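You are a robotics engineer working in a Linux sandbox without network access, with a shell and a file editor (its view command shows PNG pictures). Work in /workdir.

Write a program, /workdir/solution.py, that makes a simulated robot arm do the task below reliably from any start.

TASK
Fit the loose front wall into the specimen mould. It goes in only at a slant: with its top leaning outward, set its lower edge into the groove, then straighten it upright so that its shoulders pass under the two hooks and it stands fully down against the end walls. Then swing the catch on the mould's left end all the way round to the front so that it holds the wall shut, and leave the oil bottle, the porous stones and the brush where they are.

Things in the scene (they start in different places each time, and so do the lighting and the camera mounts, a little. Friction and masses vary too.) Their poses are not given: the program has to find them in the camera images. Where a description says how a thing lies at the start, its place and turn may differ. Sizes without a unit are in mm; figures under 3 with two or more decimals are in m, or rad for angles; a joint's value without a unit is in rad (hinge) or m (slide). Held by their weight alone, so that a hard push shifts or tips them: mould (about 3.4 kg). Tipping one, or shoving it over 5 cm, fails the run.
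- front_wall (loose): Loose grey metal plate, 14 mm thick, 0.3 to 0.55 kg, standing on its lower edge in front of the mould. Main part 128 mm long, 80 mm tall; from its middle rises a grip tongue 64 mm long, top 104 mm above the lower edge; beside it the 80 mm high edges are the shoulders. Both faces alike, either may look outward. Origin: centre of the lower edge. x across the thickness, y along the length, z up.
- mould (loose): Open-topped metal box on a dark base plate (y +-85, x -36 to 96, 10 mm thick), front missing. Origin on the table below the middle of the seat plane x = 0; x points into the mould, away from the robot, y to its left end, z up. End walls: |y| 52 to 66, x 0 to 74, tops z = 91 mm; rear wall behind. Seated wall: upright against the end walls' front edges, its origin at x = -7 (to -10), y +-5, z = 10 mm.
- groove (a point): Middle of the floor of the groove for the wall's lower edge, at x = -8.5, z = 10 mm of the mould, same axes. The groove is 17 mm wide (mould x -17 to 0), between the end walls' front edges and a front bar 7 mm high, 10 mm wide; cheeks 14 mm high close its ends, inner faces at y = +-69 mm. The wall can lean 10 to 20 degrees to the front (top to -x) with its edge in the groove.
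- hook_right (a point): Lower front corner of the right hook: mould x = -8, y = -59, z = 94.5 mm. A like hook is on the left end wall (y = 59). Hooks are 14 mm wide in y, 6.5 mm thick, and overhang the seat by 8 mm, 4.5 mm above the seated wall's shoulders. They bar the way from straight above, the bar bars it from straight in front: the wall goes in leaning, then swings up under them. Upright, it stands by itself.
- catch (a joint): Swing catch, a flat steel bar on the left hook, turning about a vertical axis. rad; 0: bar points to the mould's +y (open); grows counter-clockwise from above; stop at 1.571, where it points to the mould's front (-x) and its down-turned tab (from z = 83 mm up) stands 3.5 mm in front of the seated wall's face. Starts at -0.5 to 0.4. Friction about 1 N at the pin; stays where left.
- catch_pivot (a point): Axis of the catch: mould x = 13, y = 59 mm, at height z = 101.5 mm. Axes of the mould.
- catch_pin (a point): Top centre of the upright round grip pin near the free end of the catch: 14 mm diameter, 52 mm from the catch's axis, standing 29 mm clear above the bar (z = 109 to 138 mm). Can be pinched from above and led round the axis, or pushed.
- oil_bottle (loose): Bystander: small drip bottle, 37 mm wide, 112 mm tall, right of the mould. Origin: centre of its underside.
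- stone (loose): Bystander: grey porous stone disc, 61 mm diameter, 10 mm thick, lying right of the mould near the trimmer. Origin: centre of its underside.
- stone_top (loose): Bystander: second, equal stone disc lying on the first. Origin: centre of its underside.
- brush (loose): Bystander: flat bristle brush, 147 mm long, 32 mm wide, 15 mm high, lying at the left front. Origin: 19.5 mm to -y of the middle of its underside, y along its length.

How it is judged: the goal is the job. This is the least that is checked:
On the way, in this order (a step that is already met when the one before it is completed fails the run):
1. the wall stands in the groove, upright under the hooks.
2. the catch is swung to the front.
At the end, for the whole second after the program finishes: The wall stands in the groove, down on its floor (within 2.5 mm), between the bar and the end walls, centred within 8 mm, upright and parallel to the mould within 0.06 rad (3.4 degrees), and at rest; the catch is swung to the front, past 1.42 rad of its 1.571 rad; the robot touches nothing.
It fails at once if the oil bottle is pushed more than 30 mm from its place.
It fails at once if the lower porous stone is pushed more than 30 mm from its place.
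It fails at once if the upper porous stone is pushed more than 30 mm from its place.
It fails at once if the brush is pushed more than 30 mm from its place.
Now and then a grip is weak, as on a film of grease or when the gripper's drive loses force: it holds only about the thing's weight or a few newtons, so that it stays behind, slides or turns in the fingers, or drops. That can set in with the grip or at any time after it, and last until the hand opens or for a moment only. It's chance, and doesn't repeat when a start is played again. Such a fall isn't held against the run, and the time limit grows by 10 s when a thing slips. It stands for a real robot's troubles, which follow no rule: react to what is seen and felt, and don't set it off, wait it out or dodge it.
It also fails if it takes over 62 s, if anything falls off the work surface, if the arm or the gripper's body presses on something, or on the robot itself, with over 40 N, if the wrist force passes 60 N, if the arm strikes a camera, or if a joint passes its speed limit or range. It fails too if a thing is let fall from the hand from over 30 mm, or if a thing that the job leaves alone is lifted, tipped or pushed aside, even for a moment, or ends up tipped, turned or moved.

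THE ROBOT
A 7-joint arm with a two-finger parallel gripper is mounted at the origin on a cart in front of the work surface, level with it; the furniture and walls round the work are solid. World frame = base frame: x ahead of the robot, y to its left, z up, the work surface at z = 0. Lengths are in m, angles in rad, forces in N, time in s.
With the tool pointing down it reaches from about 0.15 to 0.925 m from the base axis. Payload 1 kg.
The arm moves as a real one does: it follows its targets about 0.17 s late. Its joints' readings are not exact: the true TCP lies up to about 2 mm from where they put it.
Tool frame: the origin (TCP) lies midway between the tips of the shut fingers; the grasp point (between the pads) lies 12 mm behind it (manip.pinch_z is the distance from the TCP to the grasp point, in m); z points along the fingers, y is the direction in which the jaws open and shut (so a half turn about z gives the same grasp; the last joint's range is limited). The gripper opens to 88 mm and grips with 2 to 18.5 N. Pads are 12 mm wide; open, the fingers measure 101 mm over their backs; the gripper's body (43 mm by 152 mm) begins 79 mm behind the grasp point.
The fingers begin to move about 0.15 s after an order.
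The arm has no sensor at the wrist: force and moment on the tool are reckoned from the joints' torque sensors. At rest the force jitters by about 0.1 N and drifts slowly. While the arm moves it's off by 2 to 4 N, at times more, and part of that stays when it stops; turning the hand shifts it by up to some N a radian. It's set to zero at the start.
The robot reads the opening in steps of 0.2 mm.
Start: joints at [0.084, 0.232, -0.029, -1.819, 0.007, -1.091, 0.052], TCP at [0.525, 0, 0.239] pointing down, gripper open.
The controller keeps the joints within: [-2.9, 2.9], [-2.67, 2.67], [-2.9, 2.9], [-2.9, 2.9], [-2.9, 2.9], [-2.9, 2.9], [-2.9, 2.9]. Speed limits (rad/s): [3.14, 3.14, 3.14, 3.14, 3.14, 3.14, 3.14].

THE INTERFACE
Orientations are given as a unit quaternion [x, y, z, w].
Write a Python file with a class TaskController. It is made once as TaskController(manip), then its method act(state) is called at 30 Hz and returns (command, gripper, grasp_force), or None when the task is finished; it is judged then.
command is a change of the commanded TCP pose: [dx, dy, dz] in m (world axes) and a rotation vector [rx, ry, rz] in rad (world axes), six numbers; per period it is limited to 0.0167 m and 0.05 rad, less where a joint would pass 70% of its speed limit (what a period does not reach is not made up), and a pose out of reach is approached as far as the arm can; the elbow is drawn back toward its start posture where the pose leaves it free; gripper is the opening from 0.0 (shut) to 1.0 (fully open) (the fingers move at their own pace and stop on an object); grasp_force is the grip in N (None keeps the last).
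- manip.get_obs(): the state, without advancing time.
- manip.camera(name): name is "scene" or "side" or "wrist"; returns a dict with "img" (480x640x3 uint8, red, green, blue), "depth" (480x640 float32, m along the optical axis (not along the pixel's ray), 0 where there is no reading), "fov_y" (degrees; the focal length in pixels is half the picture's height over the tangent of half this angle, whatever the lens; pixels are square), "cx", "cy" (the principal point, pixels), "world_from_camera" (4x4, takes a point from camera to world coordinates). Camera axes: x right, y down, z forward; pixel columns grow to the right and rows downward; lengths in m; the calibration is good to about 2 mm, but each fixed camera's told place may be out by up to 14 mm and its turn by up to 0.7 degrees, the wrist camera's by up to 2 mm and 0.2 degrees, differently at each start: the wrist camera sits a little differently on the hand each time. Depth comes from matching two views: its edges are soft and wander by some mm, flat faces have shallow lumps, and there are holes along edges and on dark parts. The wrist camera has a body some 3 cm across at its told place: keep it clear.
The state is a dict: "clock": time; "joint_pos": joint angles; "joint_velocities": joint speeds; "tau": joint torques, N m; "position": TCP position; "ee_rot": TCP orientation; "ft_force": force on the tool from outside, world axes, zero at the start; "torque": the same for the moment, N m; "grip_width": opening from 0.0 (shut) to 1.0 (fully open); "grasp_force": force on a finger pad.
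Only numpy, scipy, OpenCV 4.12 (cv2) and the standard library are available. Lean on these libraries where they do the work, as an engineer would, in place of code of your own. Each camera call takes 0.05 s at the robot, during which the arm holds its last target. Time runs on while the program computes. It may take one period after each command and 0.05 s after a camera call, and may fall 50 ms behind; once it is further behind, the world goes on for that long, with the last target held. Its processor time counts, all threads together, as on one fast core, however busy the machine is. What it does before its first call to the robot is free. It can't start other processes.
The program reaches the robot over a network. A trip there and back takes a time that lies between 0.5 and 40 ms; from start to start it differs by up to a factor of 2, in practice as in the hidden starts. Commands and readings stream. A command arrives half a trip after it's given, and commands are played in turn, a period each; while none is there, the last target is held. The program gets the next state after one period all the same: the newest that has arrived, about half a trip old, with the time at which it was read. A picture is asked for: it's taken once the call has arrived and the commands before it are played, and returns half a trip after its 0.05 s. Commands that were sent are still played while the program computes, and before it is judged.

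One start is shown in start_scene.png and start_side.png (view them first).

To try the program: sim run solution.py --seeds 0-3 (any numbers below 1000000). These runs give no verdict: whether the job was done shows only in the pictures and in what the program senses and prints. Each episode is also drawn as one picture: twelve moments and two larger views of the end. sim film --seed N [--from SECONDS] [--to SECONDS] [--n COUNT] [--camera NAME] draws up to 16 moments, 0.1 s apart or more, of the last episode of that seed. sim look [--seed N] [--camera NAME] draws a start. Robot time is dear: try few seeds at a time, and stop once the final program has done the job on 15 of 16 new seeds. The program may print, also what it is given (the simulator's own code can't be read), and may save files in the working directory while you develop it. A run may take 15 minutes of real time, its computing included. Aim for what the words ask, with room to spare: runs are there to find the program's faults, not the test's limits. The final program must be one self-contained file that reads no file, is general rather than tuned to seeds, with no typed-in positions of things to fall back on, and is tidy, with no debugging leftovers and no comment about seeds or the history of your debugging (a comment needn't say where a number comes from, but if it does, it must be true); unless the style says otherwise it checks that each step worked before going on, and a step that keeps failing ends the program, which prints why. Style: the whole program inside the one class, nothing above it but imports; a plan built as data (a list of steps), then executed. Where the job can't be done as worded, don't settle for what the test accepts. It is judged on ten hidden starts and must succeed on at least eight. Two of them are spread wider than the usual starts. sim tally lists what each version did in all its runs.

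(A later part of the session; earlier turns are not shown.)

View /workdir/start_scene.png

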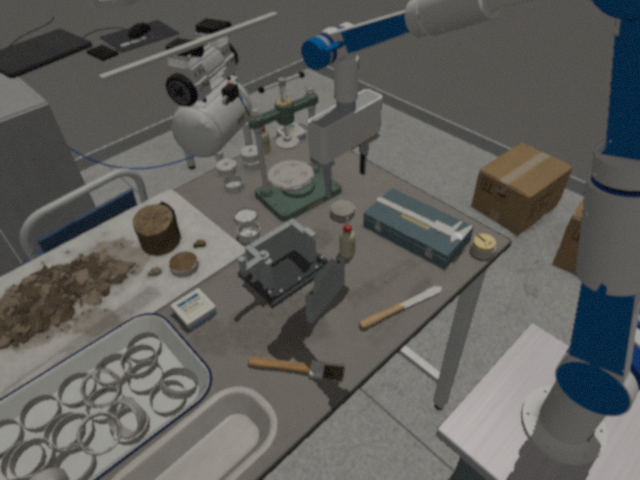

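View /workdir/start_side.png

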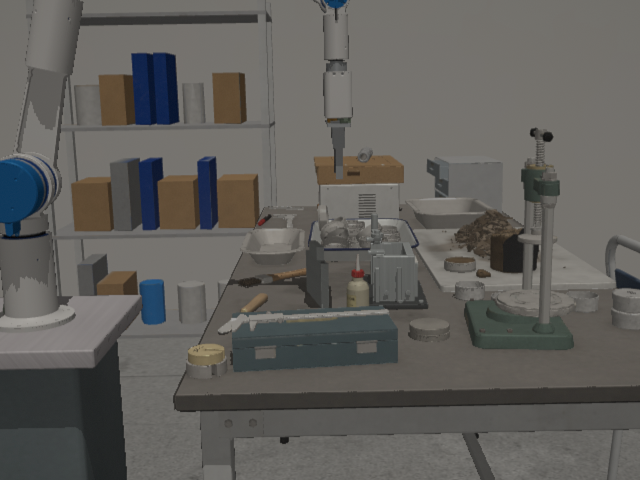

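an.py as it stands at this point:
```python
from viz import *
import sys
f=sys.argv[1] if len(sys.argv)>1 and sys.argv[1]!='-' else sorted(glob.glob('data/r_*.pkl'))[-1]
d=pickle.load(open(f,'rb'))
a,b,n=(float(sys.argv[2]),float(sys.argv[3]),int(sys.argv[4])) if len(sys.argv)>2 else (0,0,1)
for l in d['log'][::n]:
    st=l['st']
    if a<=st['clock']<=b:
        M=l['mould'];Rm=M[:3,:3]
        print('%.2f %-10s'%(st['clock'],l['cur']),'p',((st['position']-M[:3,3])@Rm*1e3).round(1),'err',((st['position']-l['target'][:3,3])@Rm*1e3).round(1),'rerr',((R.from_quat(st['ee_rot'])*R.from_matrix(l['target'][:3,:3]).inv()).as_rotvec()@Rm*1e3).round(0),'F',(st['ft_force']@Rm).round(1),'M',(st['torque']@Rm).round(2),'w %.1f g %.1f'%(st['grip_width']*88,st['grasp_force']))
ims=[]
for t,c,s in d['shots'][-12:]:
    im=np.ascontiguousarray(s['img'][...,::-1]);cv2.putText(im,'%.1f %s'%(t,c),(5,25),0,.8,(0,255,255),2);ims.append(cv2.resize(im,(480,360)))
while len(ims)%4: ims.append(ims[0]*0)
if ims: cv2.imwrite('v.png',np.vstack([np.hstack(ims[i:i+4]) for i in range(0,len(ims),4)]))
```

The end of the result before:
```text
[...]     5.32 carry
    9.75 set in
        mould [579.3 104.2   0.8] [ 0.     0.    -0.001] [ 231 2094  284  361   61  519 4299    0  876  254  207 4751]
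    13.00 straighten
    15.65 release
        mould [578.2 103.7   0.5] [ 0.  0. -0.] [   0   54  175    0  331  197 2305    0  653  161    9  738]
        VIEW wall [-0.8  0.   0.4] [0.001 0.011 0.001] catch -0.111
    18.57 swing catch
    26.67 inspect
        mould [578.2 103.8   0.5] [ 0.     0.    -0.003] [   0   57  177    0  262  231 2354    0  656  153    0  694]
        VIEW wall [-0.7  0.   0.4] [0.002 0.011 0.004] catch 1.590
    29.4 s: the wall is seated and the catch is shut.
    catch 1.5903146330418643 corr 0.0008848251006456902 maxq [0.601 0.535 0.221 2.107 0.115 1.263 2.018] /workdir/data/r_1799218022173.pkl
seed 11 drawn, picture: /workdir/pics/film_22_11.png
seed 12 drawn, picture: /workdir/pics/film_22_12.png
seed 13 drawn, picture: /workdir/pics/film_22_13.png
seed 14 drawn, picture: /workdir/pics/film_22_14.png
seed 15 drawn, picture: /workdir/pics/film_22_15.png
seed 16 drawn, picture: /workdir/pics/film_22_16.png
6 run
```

```bash
cd /workdir; python3 an.py data/r_1799218009697.pkl 6.1 9.7 4 | cut -c1-100,120-; echo; python3 an.py data/r_1799217998520.pkl 8.2 12.7 4| cut -c1-100,120-; echo;  python3 an.py data/r_1799218022173.pkl 11 16.3 4; python3 an.py data/r_1799218022173.pkl 20.5 26.3 5; sim film --seed 12 --from 12 --to 21 --n 12 --camera wrist
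```

```text
6.13 carry      p [ -85.7 -140.    51.4] err [ 0.5  0.1 -0.2] rerr [-1.  1. -0.] F [-2.7  0.5  6.9] 4] w 13.9 g 18.5
6.41 carry      p [ -85.7 -140.    51.4] err [ 0.4  0.1 -2.9] rerr [-1.  1.  0.] F [-1.   0.8  2. ] 5] w 13.9 g 18.5
6.54 carry      p [ -86.8 -140.4   52. ] err [-0.8 -0.3 -7.8] rerr [-2.  3.  0.] F [-0.9  1.1 -3. ] 4] w 13.9 g 18.5
6.67 carry      p [ -87.9 -141.    55.8] err [ -2.1  -1.  -10.3] rerr [-2.  5. -0.] F [-1.6  1.4 -4.0.08] w 13.9 g 18.5
6.81 carry      p [ -87.  -140.7   62.3] err [-0.8 -0.2 -3.7] rerr [-0.  1.  0.] F [-1.5  1.5 -5.3] 6] w 13.9 g 18.5
7.02 carry      p [ -85.2 -140.2   68.9] err [0.9 0.3 3. ] rerr [ 1. -2. -0.] F [-1.3  2.2 -3.9] M [w 13.9 g 18.5
7.15 R:regrasp  p [ -84.9 -140.2   68.7] err [1.3 0.3 2.7] rerr [ 0. -2. -0.] F [-3.4  1.8  3.8] M [w 13.9 g 18.5
7.28 R:regrasp  p [ -84.6 -139.8   68. ] err [1.6 0.6 2.1] rerr [ 0. -2.  0.] F [-3.4  1.9  4.2] M [w 13.9 g 18.5
7.53 R:regrasp  p [ -84.5 -139.6   67. ] err [1.6 0.8 2.5] rerr [-0. -2.  1.] F [-2.7  2.   4.6] M [w 13.9 g 18.5
7.67 R:regrasp  p [ -84.6 -139.8   66.1] err [1.6 0.7 2.6] rerr [-0. -2.  1.] F [-2.   2.1  4.7] M [w 13.9 g 18.5
7.80 R:regrasp  p [ -84.7 -140.1   64.8] err [1.5 0.4 1.3] rerr [-1. -1.  0.] F [-1.2  1.5  4.5] M [w 13.9 g 18.5
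7.93 R:regrasp  p [ -84.8 -140.2   64.3] err [1.4 0.3 0.8] rerr [-1. -1.  0.] F [-0.8  1.8  4.4] M [w 13.9 g 18.5
8.07 R:regrasp  p [ -84.8 -140.3   64.2] err [1.3 0.2 0.6] rerr [-1. -1. -0.] F [-0.5  1.8  4.6] M [w 13.9 g 18.5
8.20 R:regrasp  p [ -86.6 -141.    63.2] err [-0.5 -0.5 -0.4] rerr [-2.  2. -0.] F [0.2 1.1 0.4] M [w 18.6 g 0.0
8.33 R:regrasp  p [ -86.6 -141.    63.1] err [-0.4 -0.5 -0.4] rerr [-2.  2. -0.] F [0.3 0.9 0.5] M [w 18.9 g 0.0
8.58 R:regrasp  p [ -86.5 -140.8   63.1] err [-0.2 -0.2  2. ] rerr [-3.  2.  0.] F [0.1 0.9 0.4] M [w 18.9 g 0.0
8.72 R:regrasp  p [ -85.8 -140.6   62.9] err [0.7 0.3 9. ] rerr [-4. -0. -0.] F [-0.5  0.8  0.5] M [w 18.9 g 0.0
8.85 R:regrasp  p [ -84.7 -140.3   58.8] err [1.9 0.8 7.3] rerr [-2. -3.  0.] F [-0.6  1.   1. ] M [w 18.9 g 0.0
8.98 R:regrasp  p [ -85.9 -141.    53.4] err [0.7 0.1 2. ] rerr [-2.  0. -0.] F [-1.2  0.5  0.9] M [w 18.9 g 0.0
9.12 R:regrasp  p [ -86.  -141.1   52.2] err [0.7 0.  0.7] rerr [-1.  0. -0.] F [-1.1  0.2  1.1] M [w 18.9 g 0.0
9.25 R:regrasp  p [ -86. -141.   52.] err [0.7 0.1 0.6] rerr [-1.  0. -0.] F [-1.   0.2  1.2] M [-0.8.9 g 0.0
9.38 R:regrasp  p [ -85.7 -141.    52. ] err [0.9 0.1 0.5] rerr [-1. -1.  0.] F [1.2 0.4 0.6] M [-0.3.9 g 18.5
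9.52 R:regrasp  p [ -85.8 -141.    52. ] err [0.8 0.1 0.4] rerr [-1. -0.  0.] F [-1.3  0.7  3.9] M [w 13.9 g 18.5

8.23 carry      p [ -43.7 -195.5   73.5] err [1.4 0.2 0.9] rerr [ -1.  -0. -80.] F [-0.6  1.7 -4.7] 1] w 13.9 g 18.5
8.37 carry      p [ -43.7 -195.6   73.5] err [1.3 0.1 0.8] rerr [ -1.  -0. -92.] F [-1.   0.9 -4.8] 2] w 13.9 g 18.5
8.50 carry      p [ -44.  -195.6   73.4] err [1.1 0.  0.7] rerr [ -1.   0. -57.] F [-0.2  1.6 -4.9] 6] w 13.9 g 18.5
8.63 carry      p [ -44.  -195.6   73.4] err [ 1.1 -0.5  0.7] rerr [ -1.  -0. -17.] F [-0.6  1.8 -4.0.27] w 13.9 g 18.5
8.77 carry      p [ -44.3 -195.6   73.2] err [ 0.8 -2.2  0.6] rerr [-1. -0. -4.] F [-0.6  1.9 -4.2]  ] w 13.9 g 18.5
8.90 carry      p [ -44.4 -195.1   73.2] err [ 0.9 -4.6  0.5] rerr [-1. -0. -2.] F [-1.   1.9 -4.2] 9] w 13.9 g 18.5
9.03 carry      p [ -44.6 -192.6   73.2] err [ 0.8 -6.   0.5] rerr [-1. -0. -0.] F [-0.8  1.7 -3.6] 5] w 13.9 g 18.5
9.24 carry      p [ -45.  -187.3   73.2] err [-0.2  2.4 -0. ] rerr [0. 0. 1.] F [-0.1  1.  -2.8] M [w 13.9 g 18.5
9.38 R:regrasp  p [ -45.1 -187.7   73.2] err [-0.3  2.   0. ] rerr [-0.  0.  2.] F [-0.1  0.7 -2.8]  ] w 13.9 g 18.5
9.51 R:regrasp  p [ -45.  -188.7   73.5] err [-0.2  1.   0.3] rerr [-1.  0.  2.] F [-0.1  0.2 -3.1] 3] w 13.9 g 18.5
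9.77 R:regrasp  p [ -44.3 -189.6   73.9] err [0.5 0.1 1.5] rerr [-1. -1.  0.] F [-0.5  0.6 -3.1] M [w 13.9 g 18.5
9.90 R:regrasp  p [ -44.4 -189.9   73.5] err [ 0.4 -0.2  3.3] rerr [-1.  0. -0.] F [-0.4  0.4 -3.1] 4] w 13.9 g 18.5
10.03 R:regrasp  p [ -43.9 -190.1   72.2] err [ 0.9 -0.4  5.2] rerr [-1. -0. -1.] F [-0.6  0.9 -3.2]13] w 13.9 g 18.5
10.17 R:regrasp  p [ -42.9 -189.8   69.8] err [ 1.8 -0.1  6.8] rerr [-1. -2. -1.] F [-0.1  0.9 -3.8]15] w 13.9 g 18.5
10.30 R:regrasp  p [ -43.4 -189.7   66.1] err [ 1.4 -0.   6.9] rerr [-1. -1. -0.] F [ 0.2  1.7 -4. ]3 ] w 13.9 g 18.5
10.43 R:regrasp  p [ -44.  -189.7   62. ] err [ 0.8 -0.   6.1] rerr [-1.  0. -0.] F [-0.1  1.3 -3.4]22] w 13.9 g 18.5
10.57 R:regrasp  p [ -44.2 -189.7   58.4] err [0.6 0.  4.6] rerr [-1.  0.  0.] F [-0.5  1.  -3.4] M  w 13.9 g 18.5
10.70 R:regrasp  p [ -44.2 -189.7   55.5] err [0.5 0.  2.5] rerr [-1.  0.  0.] F [-0.7  1.3 -3.2] M  w 13.9 g 18.5
10.83 R:regrasp  p [ -44.2 -189.7   54. ] err [0.6 0.  1. ] rerr [-1.  0.  0.] F [-0.8  0.9 -1.5] M  w 13.9 g 18.5
10.97 R:regrasp  p [ -44.  -189.7   53.9] err [0.8 0.  0.9] rerr [-1. -0.  0.] F [-1.3  0.5 -0.6] M  w 13.9 g 18.5
11.10 R:regrasp  p [ -44.  -189.6   53.8] err [0.8 0.1 0.8] rerr [-1. -1.  0.] F [-1.4  0.8  0. ] M  w 13.9 g 18.5
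11.23 R:regrasp  p [ -43.8 -189.8   53.8] err [ 1.  -0.1  0.8] rerr [-1. -1. -0.] F [-1.3 -0.3  0.4]13] w 18.6 g 0.0
11.37 R:regrasp  p [ -43.9 -189.8   53.7] err [ 0.9 -0.1  0.7] rerr [-1. -1. -0.] F [-1.3 -0.4  0.5]16] w 18.9 g 0.0
11.62 R:regrasp  p [ -44.  -189.7   53.4] err [0.5 0.1 1.2] rerr [-2. -0.  0.] F [-1.1 -0.2  0.8] M  w 18.9 g 0.0
11.76 R:regrasp  p [ -44.2 -189.6   53.2] err [-0.1  0.4  2.9] rerr [-4.  1.  0.] F [-1.2 -0.1  1. ]1 ] w 18.9 g 0.0
11.89 R:regrasp  p [ -43.9 -189.5   51.8] err [0.1 0.6 2. ] rerr [-3.  1.  1.] F [-1.1  0.3  1. ] M  w 18.9 g 0.0
12.03 R:regrasp  p [ -43.5 -190.    50.7] err [0.4 0.  0.8] rerr [-2.  0.  0.] F [-0.6  0.6  1. ] M  w 18.9 g 0.0
12.16 R:regrasp  p [ -43.4 -190.3   50.4] err [ 0.6 -0.2  0.5] rerr [-2.  0. -0.] F [-0.6  0.5  0.7]06] w 18.9 g 0.0
12.29 R:regrasp  p [ -43.3 -190.3   50.4] err [ 0.6 -0.2  0.5] rerr [-2. -0. -0.] F [-0.6  0.5  0.7]05] w 18.9 g 0.0
12.43 R:regrasp  p [ -43.4 -190.3   50.4] err [ 0.7 -0.2  0.4] rerr [-1.  0. -0.] F [-0.9  0.6  1.7]07] w 13.9 g 18.5
12.56 carry      p [ -43.4 -190.3   50.4] err [ 0.6 -0.2  0.3] rerr [-1.  0. -0.] F [-1.1  0.4  1.7]07] w 13.9 g 18.5

11.13 set in     p [-27.3  -0.3  73.7] err [-4.6 -0.   0.3] rerr [-1. -0. -0.] F [-2.5  1.9 -5.8] M [0.34 0.83 0.16] w 13.9 g 18.5
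11.27 set in     p [-24.7  -0.4  73.6] err [-5.1 -0.2  0.2] rerr [-1.  1. -0.] F [-2.5  2.1 -5.6] M [0.4  0.79 0.11] w 13.9 g 18.5
11.40 set in     p [-21.   -0.3  73.7] err [-2.8 -0.   0.4] rerr [-1.  0. -0.] F [-1.9  2.1 -5.7] M [0.39 0.67 0.08] w 13.9 g 18.5
11.53 set in     p [-18.5  -0.3  73.8] err [-0.4 -0.   0.4] rerr [-1.  0. -0.] F [-2.5  2.3 -5.1] M [0.48 0.86 0.11] w 13.9 g 18.5
11.67 set in     p [-18.4  -0.4  73.4] err [-0.3 -0.2  0.1] rerr [-1.  1.  0.] F [-3.3  2.2 -5.3] M [0.45 0.97 0.08] w 13.9 g 18.5
11.80 set in     p [-18.2  -0.4  73.4] err [-0.2 -0.1  1.2] rerr [-1.  1. -0.] F [-3.5  2.1 -5.3] M [0.42 1.03 0.07] w 13.9 g 18.5
11.93 set in     p [-18.1  -0.4  73.1] err [-0.  -0.2  3.3] rerr [-1.  2. -0.] F [-3.8  2.3 -5.3] M [0.44 1.07 0.02] w 13.9 g 18.5
12.07 set in     p [-17.9  -0.3  71.6] err [ 0.4 -0.   5. ] rerr [-1.  2. -1.] F [-6.1  2.1 -3.9] M [0.49 1.65 0.07] w 13.9 g 18.5
12.28 set in     p [-17.9  -0.2  67.5] err [0.4 0.  4. ] rerr [-1.  1. -0.] F [-5.7  2.4 -3.6] M [0.6  1.6  0.03] w 13.9 g 18.5
12.42 set in     p [-17.9  -0.3  65.5] err [ 0.6 -0.   4.4] rerr [-1.  1. -0.] F [-6.   2.4 -3.5] M [0.63 1.67 0.06] w 13.9 g 18.5
12.55 set in     p [-18.   -0.3  62.9] err [ 0.5 -0.   3. ] rerr [-1.  0. -0.] F [-5.5  2.4 -3.5] M [0.63 1.56 0.02] w 13.9 g 18.5
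12.68 set in     p [-17.9  -0.4  61.1] err [ 0.5 -0.1  1.2] rerr [-1.  0. -0.] F [-6.1  1.7 -2.6] M [0.46 1.6  0.04] w 13.9 g 18.5
12.82 set in     p [-17.8  -0.5  60.9] err [ 1.  -0.2  0.4] rerr [-1. -0. -1.] F [-7.7  1.6  0.8] M [0.51 1.78 0.04] w 13.9 g 18.5
13.03 straighten p [-17.7  -0.5  60.9] err [ 1.2 -0.2 -0.3] rerr [-1. -2. -1.] F [-8.   1.6  2.8] M [0.51 1.79 0.04] w 13.9 g 18.6
13.17 straighten p [-17.9  -0.5  60.9] err [ 0.5 -0.3 -0.4] rerr [ -1. -13.  -1.] F [-6.6  1.6  0.5] M [0.51 1.59 0.03] w 13.9 g 18.5
13.30 straighten p [-18.1  -0.4  61.1] err [-1.4 -0.2  0.3] rerr [ -1. -29.   0.] F [-2.9  1.7 -4. ] M [0.51 0.95 0.05] w 13.9 g 18.5
13.43 straighten p [-17.3  -0.2  61.6] err [-2.1  0.   1. ] rerr [ -1. -43.   0.] F [-2.6  2.1 -4. ] M [ 0.53  0.85 -0.05] w 13.9 g 18.5
13.65 straighten p [-14.8  -0.4  61.2] err [-1.4 -0.1  0.3] rerr [ -1. -34.  -1.] F [-5.   1.2 -1.1] M [ 0.4   1.3  -0.02] w 13.9 g 18.5
13.78 straighten p [-14.   -0.4  61.3] err [-2.2 -0.1  0.1] rerr [ -1. -51.  -0.] F [-4.9  1.4 -2.7] M [0.41 1.23 0.04] w 13.9 g 18.5
13.92 straighten p [-12.5  -0.2  61.4] err [-2.3 -0.   0.3] rerr [ -1. -55.  -0.] F [-5.1  1.7 -3.2] M [0.47 1.3  0.05] w 13.9 g 18.5
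14.05 straighten p [-10.8  -0.3  61.3] err [-2.  -0.   0.2] rerr [ -1. -49.  -0.] F [-5.2  0.8 -2.6] M [0.26 1.28 0.08] w 13.9 g 18.5
14.27 straighten p [-8.4 -0.2 61.2] err [-0.4 -0.   0.1] rerr [ -1. -21.  -0.] F [-6.   2.  -2.5] M [ 0.53  1.43 -0.03] w 13.9 g 18.5
14.40 straighten p [-7.8 -0.2 61.2] err [-0.3 -0.   0.1] rerr [ -1. -17.  -0.] F [-5.3  2.1 -4.3] M [ 0.53  1.19 -0.01] w 13.9 g 18.5
14.53 straighten p [-7.3 -0.2 61.2] err [0.3 0.  0.2] rerr [-1. -6.  0.] F [-5.8  2.2 -4.7] M [ 0.47  1.26 -0.  ] w 13.9 g 18.5
14.67 straighten p [-7.1 -0.2 61.2] err [0.5 0.  0.2] rerr [-1. -1. -0.] F [-5.7  2.2 -4.9] M [0.48 1.25 0.03] w 13.9 g 18.5
14.80 straighten p [-7.1 -0.2 61.3] err [-0.2 -0.   0.2] rerr [-1. -0.  0.] F [-5.4  2.  -5.2] M [0.47 1.18 0.03] w 13.9 g 18.5
14.93 straighten p [-7.1 -0.3 61.4] err [-0.7 -0.   0.3] rerr [-1.  1.  0.] F [-5.8  2.1 -4.9] M [ 0.49  1.24 -0.02] w 13.9 g 18.5
15.07 straighten p [-7.1 -0.3 61.3] err [-0.7 -0.1  0.4] rerr [-1.  2.  0.] F [-7.4  2.1 -3.5] M [ 0.48  1.44 -0.04] w 13.9 g 18.5
15.20 straighten p [-7.1 -0.3 61.2] err [-0.2 -0.1  1.4] rerr [-1.  3.  0.] F [-8.9  2.1 -2.3] M [ 0.46  1.67 -0.03] w 13.9 g 18.5
15.33 straighten p [-7.1 -0.4 61.1] err [ 0.1 -0.2  1.7] rerr [-2.  3. -0.] F [-9.6  1.7 -1. ] M [ 0.44  1.77 -0.03] w 13.9 g 18.5
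15.47 straighten p [-7.1 -0.4 61. ] err [ 0.6 -0.2  1.1] rerr [-2.  3. -0.] F [-11.3   1.6   1.9] M [ 0.43  2.1  -0.01] w 13.9 g 18.5
15.68 release    p [-7.1 -0.5 61. ] err [ 0.8 -0.2  0.6] rerr [-2.  3. -0.] F [-10.7   1.5   2.5] M [ 0.45  2.   -0.02] w 13.9 g 18.5
15.82 release    p [-7.1 -0.5 61. ] err [ 0.8 -0.2  0.6] rerr [-2.  2. -0.] F [-10.2   1.6   1.8] M [ 0.45  1.91 -0.01] w 13.9 g 18.5
15.95 release    p [-3.6 -0.1 62. ] err [4.2 0.1 1.6] rerr [-1. -6.  1.] F [-3.3  0.8  0. ] M [0.16 0.73 0.25] w 26.9 g 0.0
16.08 release    p [-3.7  0.1 62.2] err [4.1 0.3 1.8] rerr [-0. -6.  1.] F [-3.3  0.7 -0.1] M [0.14 0.72 0.25] w 29.9 g 0.0
16.22 release    p [-5.2 -0.  61.6] err [2.6 0.2 1.2] rerr [-1. -4.  0.] F [-2.5  1.2  0.3] M [0.31 0.57 0.09] w 30.1 g 0.0
20.63 swing catch p [ 19.  110.6 120.8] err [ 0.3 -0.   1.8] rerr [-1.  1.  0.] F [-1.7  0.8  0.2] M [0.2  0.42 0.09] w 34.1 g 0.0
20.80 swing catch p [ 19.4 110.8 119.7] err [0.6 0.1 0.7] rerr [-1.  0.  0.] F [-2.   1.   0.6] M [0.27 0.5  0.1 ] w 19.8 g 0.0
20.97 swing catch p [ 19.4 110.8 119.6] err [0.7 0.1 0.6] rerr [-1. -0.  0.] F [-2.   0.9  0.6] M [0.26 0.51 0.11] w 16.2 g 0.0
21.13 swing catch p [ 19.4 110.8 119.6] err [0.7 0.1 0.6] rerr [-1. -0.  0.] F [-2.1  0.9  0.7] M [0.27 0.54 0.1 ] w 16.0 g 0.0
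21.30 swing catch p [ 19.3 110.7 119.5] err [ 2.2 -0.1  0.5] rerr [-1.  0.  0.] F [-2.1  0.9  0.8] M [0.27 0.54 0.11] w 16.0 g 0.0
21.47 swing catch p [ 18.6 110.6 118.8] err [ 4.6 -0.4 -0.2] rerr [-1. -0. -0.] F [-1.2  1.   1.3] M [0.26 0.34 0.11] w 16.0 g 0.4
21.63 swing catch p [ 15.9 111.1 118.6] err [ 6.6  0.3 -0.4] rerr [ -1.   0. -70.] F [-0.9  1.9  0.7] M [0.41 0.31 0.11] w 16.0 g 0.5
21.80 swing catch p [ 10.9 110.5 118.7] err [ 7.6  0.4 -0.3] rerr [  -3.    0. -135.] F [-1.3  1.7 -0.5] M [0.34 0.28 0.05] w 16.0 g 0.5
21.97 swing catch p [  5.2 109.9 118.7] err [ 8.7  1.6 -0.3] rerr [  -3.    0. -169.] F [-2.3  1.8 -0.3] M [0.4  0.55 0.06] w 16.0 g 0.5
22.13 swing catch p [ -1.4 108.4 118.7] err [ 9.3  3.1 -0.3] rerr [  -3.    0. -191.] F [-1.3  1.3 -0. ] M [ 0.31  0.37 -0.01] w 16.0 g 0.5
22.30 swing catch p [ -8.5 105.7 118.7] err [ 9.3  4.8 -0.3] rerr [  -3.    0. -205.] F [-0.5  1.1 -1.3] M [ 0.2   0.04 -0.06] w 16.0 g 0.5
22.47 swing catch p [-15.7 101.7 118.7] err [ 8.5  6.3 -0.3] rerr [  -3.    0. -211.] F [-1.7 -0.2 -2. ] M [-0.08  0.21  0.12] w 16.0 g 0.4
22.63 swing catch p [-22.3  96.5 118.6] err [ 7.2  7.5 -0.4] rerr [  -3.    0. -208.] F [-0.5  0.9 -0.9] M [ 0.18  0.14 -0.1 ] w 16.0 g 0.4
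22.80 swing catch p [-27.9  90.5 118.7] err [ 5.5  8.1 -0.3] rerr [  -2.    0. -197.] F [-0.4  1.4 -1.5] M [ 0.3   0.   -0.19] w 16.0 g 0.4
22.97 swing catch p [-32.3  84.1 118.7] err [ 3.8  8.1 -0.3] rerr [  -2.   -0. -178.] F [-0.8  1.1 -0.3] M [ 0.19  0.25 -0.17] w 16.0 g 0.4
23.13 swing catch p [-35.5  77.8 118.7] err [ 2.2  7.3 -0.3] rerr [  -2.    0. -152.] F [-0.2  0.9  0.1] M [ 0.12  0.17 -0.1 ] w 16.0 g 0.4
23.30 swing catch p [-37.5  72.1 118.7] err [ 1.   6.  -0.3] rerr [  -2.    0. -119.] F [ 0.8  0.7 -0.7] M [ 0.13 -0.14 -0.02] w 16.0 g 0.4
23.47 swing catch p [-38.6  67.5 118.7] err [ 0.2  4.2 -0.3] rerr [ -1.   0. -82.] F [ 1.1  0.4 -0.2] M [ 0.04 -0.17  0.08] w 16.0 g 0.4
23.63 swing catch p [-39.1  65.2 118.8] err [-0.2  3.1 -0.2] rerr [ -1.  -0. -39.] F [ 1.2  0.  -0.1] M [-0.03 -0.22  0.09] w 16.0 g 0.3
23.80 swing catch p [-39.5  63.3 118.8] err [-0.6  1.2 -0.2] rerr [-0.  1. -8.] F [-0.6  0.7  1.3] M [0.03 0.19 0.06] w 16.0 g 0.5
23.97 swing catch p [-39.8  61.7 118.8] err [-0.9 -0.4 -0.2] rerr [-1.  1. -1.] F [-0.1  0.9  0.3] M [0.13 0.04 0.03] w 16.0 g 0.4
24.13 swing catch p [-39.2  61.5 119.6] err [-0.3  0.   0.6] rerr [ -1.  -1. -12.] F [-0.4 -0.1  0.1] M [-0.1   0.13  0.05] w 16.0 g 0.3
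24.30 swing catch p [-38.7  61.5 119.9] err [0.3 0.8 0.9] rerr [ -0.  -2. -18.] F [-0.8  0.1  1.1] M [-0.09  0.22  0.06] w 16.0 g 0.4
24.47 swing catch p [-38.4  61.1 119.8] err [0.6 1.2 0.8] rerr [  0.  -2. -19.] F [-1.2  0.7  1.1] M [ 0.07  0.27 -0.01] w 16.0 g 0.5
24.63 swing catch p [-38.3  60.2 119.6] err [0.7 1.  0.6] rerr [  0.  -2. -19.] F [-1.3  0.6  1.1] M [ 0.05  0.29 -0.03] w 16.0 g 0.5
24.80 swing catch p [-38.3  59.3 119.5] err [0.7 1.  0.5] rerr [ -0.  -2. -19.] F [-0.8  1.1  1.3] M [ 0.17  0.19 -0.06] w 16.0 g 0.4
24.97 swing catch p [-38.3  58.5 119.5] err [0.6 0.9 0.5] rerr [ -0.  -1. -19.] F [-0.9  1.   1.1] M [ 0.16  0.2  -0.06] w 16.0 g 0.4
25.13 swing catch p [-38.3  57.7 119.5] err [0.6 0.9 0.5] rerr [ -0.  -1. -19.] F [-0.8  0.9  1.2] M [ 0.11  0.19 -0.04] w 16.0 g 0.4
25.30 swing catch p [-38.3  56.9 119.4] err [0.6 0.9 0.4] rerr [ -0.  -1. -19.] F [-0.6  0.5  1.2] M [ 0.03  0.16 -0.01] w 16.0 g 0.4
25.47 swing catch p [-38.3  56.2 119.4] err [0.5 0.9 0.4] rerr [ -0.  -1. -19.] F [-1.3  0.5  1.7] M [-0.04  0.36 -0.08] w 16.0 g 0.4
25.63 swing catch p [-38.3  55.7 119.4] err [0.5 1.2 0.4] rerr [  0.  -2. -19.] F [-0.8  1.2  1.2] M [ 0.18  0.2  -0.06] w 16.0 g 0.6
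25.80 swing catch p [-38.1  55.7 119.4] err [0.6 1.8 0.4] rerr [  1.  -2. -15.] F [-0.4  2.2  0.4] M [ 0.37  0.1  -0.05] w 16.0 g 1.1
25.97 swing catch p [-38.   55.6 119.5] err [0.7 1.8 0.5] rerr [ 2. -2. -2.] F [ 0.3  3.6 -0.2] M [ 0.63 -0.03 -0.04] w 16.0 g 1.7
26.13 swing catch p [-38.   51.7 119.2] err [ 0.7 -2.2  0.2] rerr [-2. -1. -3.] F [ 0.1 -0.2 -0.6] M [ 0.03 -0.06  0.02] w 28.8 g 0.0
26.30 swing catch p [-38.5  52.5 119.1] err [ 0.3 -1.3 -0.7] rerr [-1. -0. -1.] F [ 0.5 -0.1 -0.4] M [ 0.03 -0.15  0.07] w 29.9 g 0.0
picture: /workdir/pics/part_0_12.png
```

View /workdir/pics/part_0_12.png

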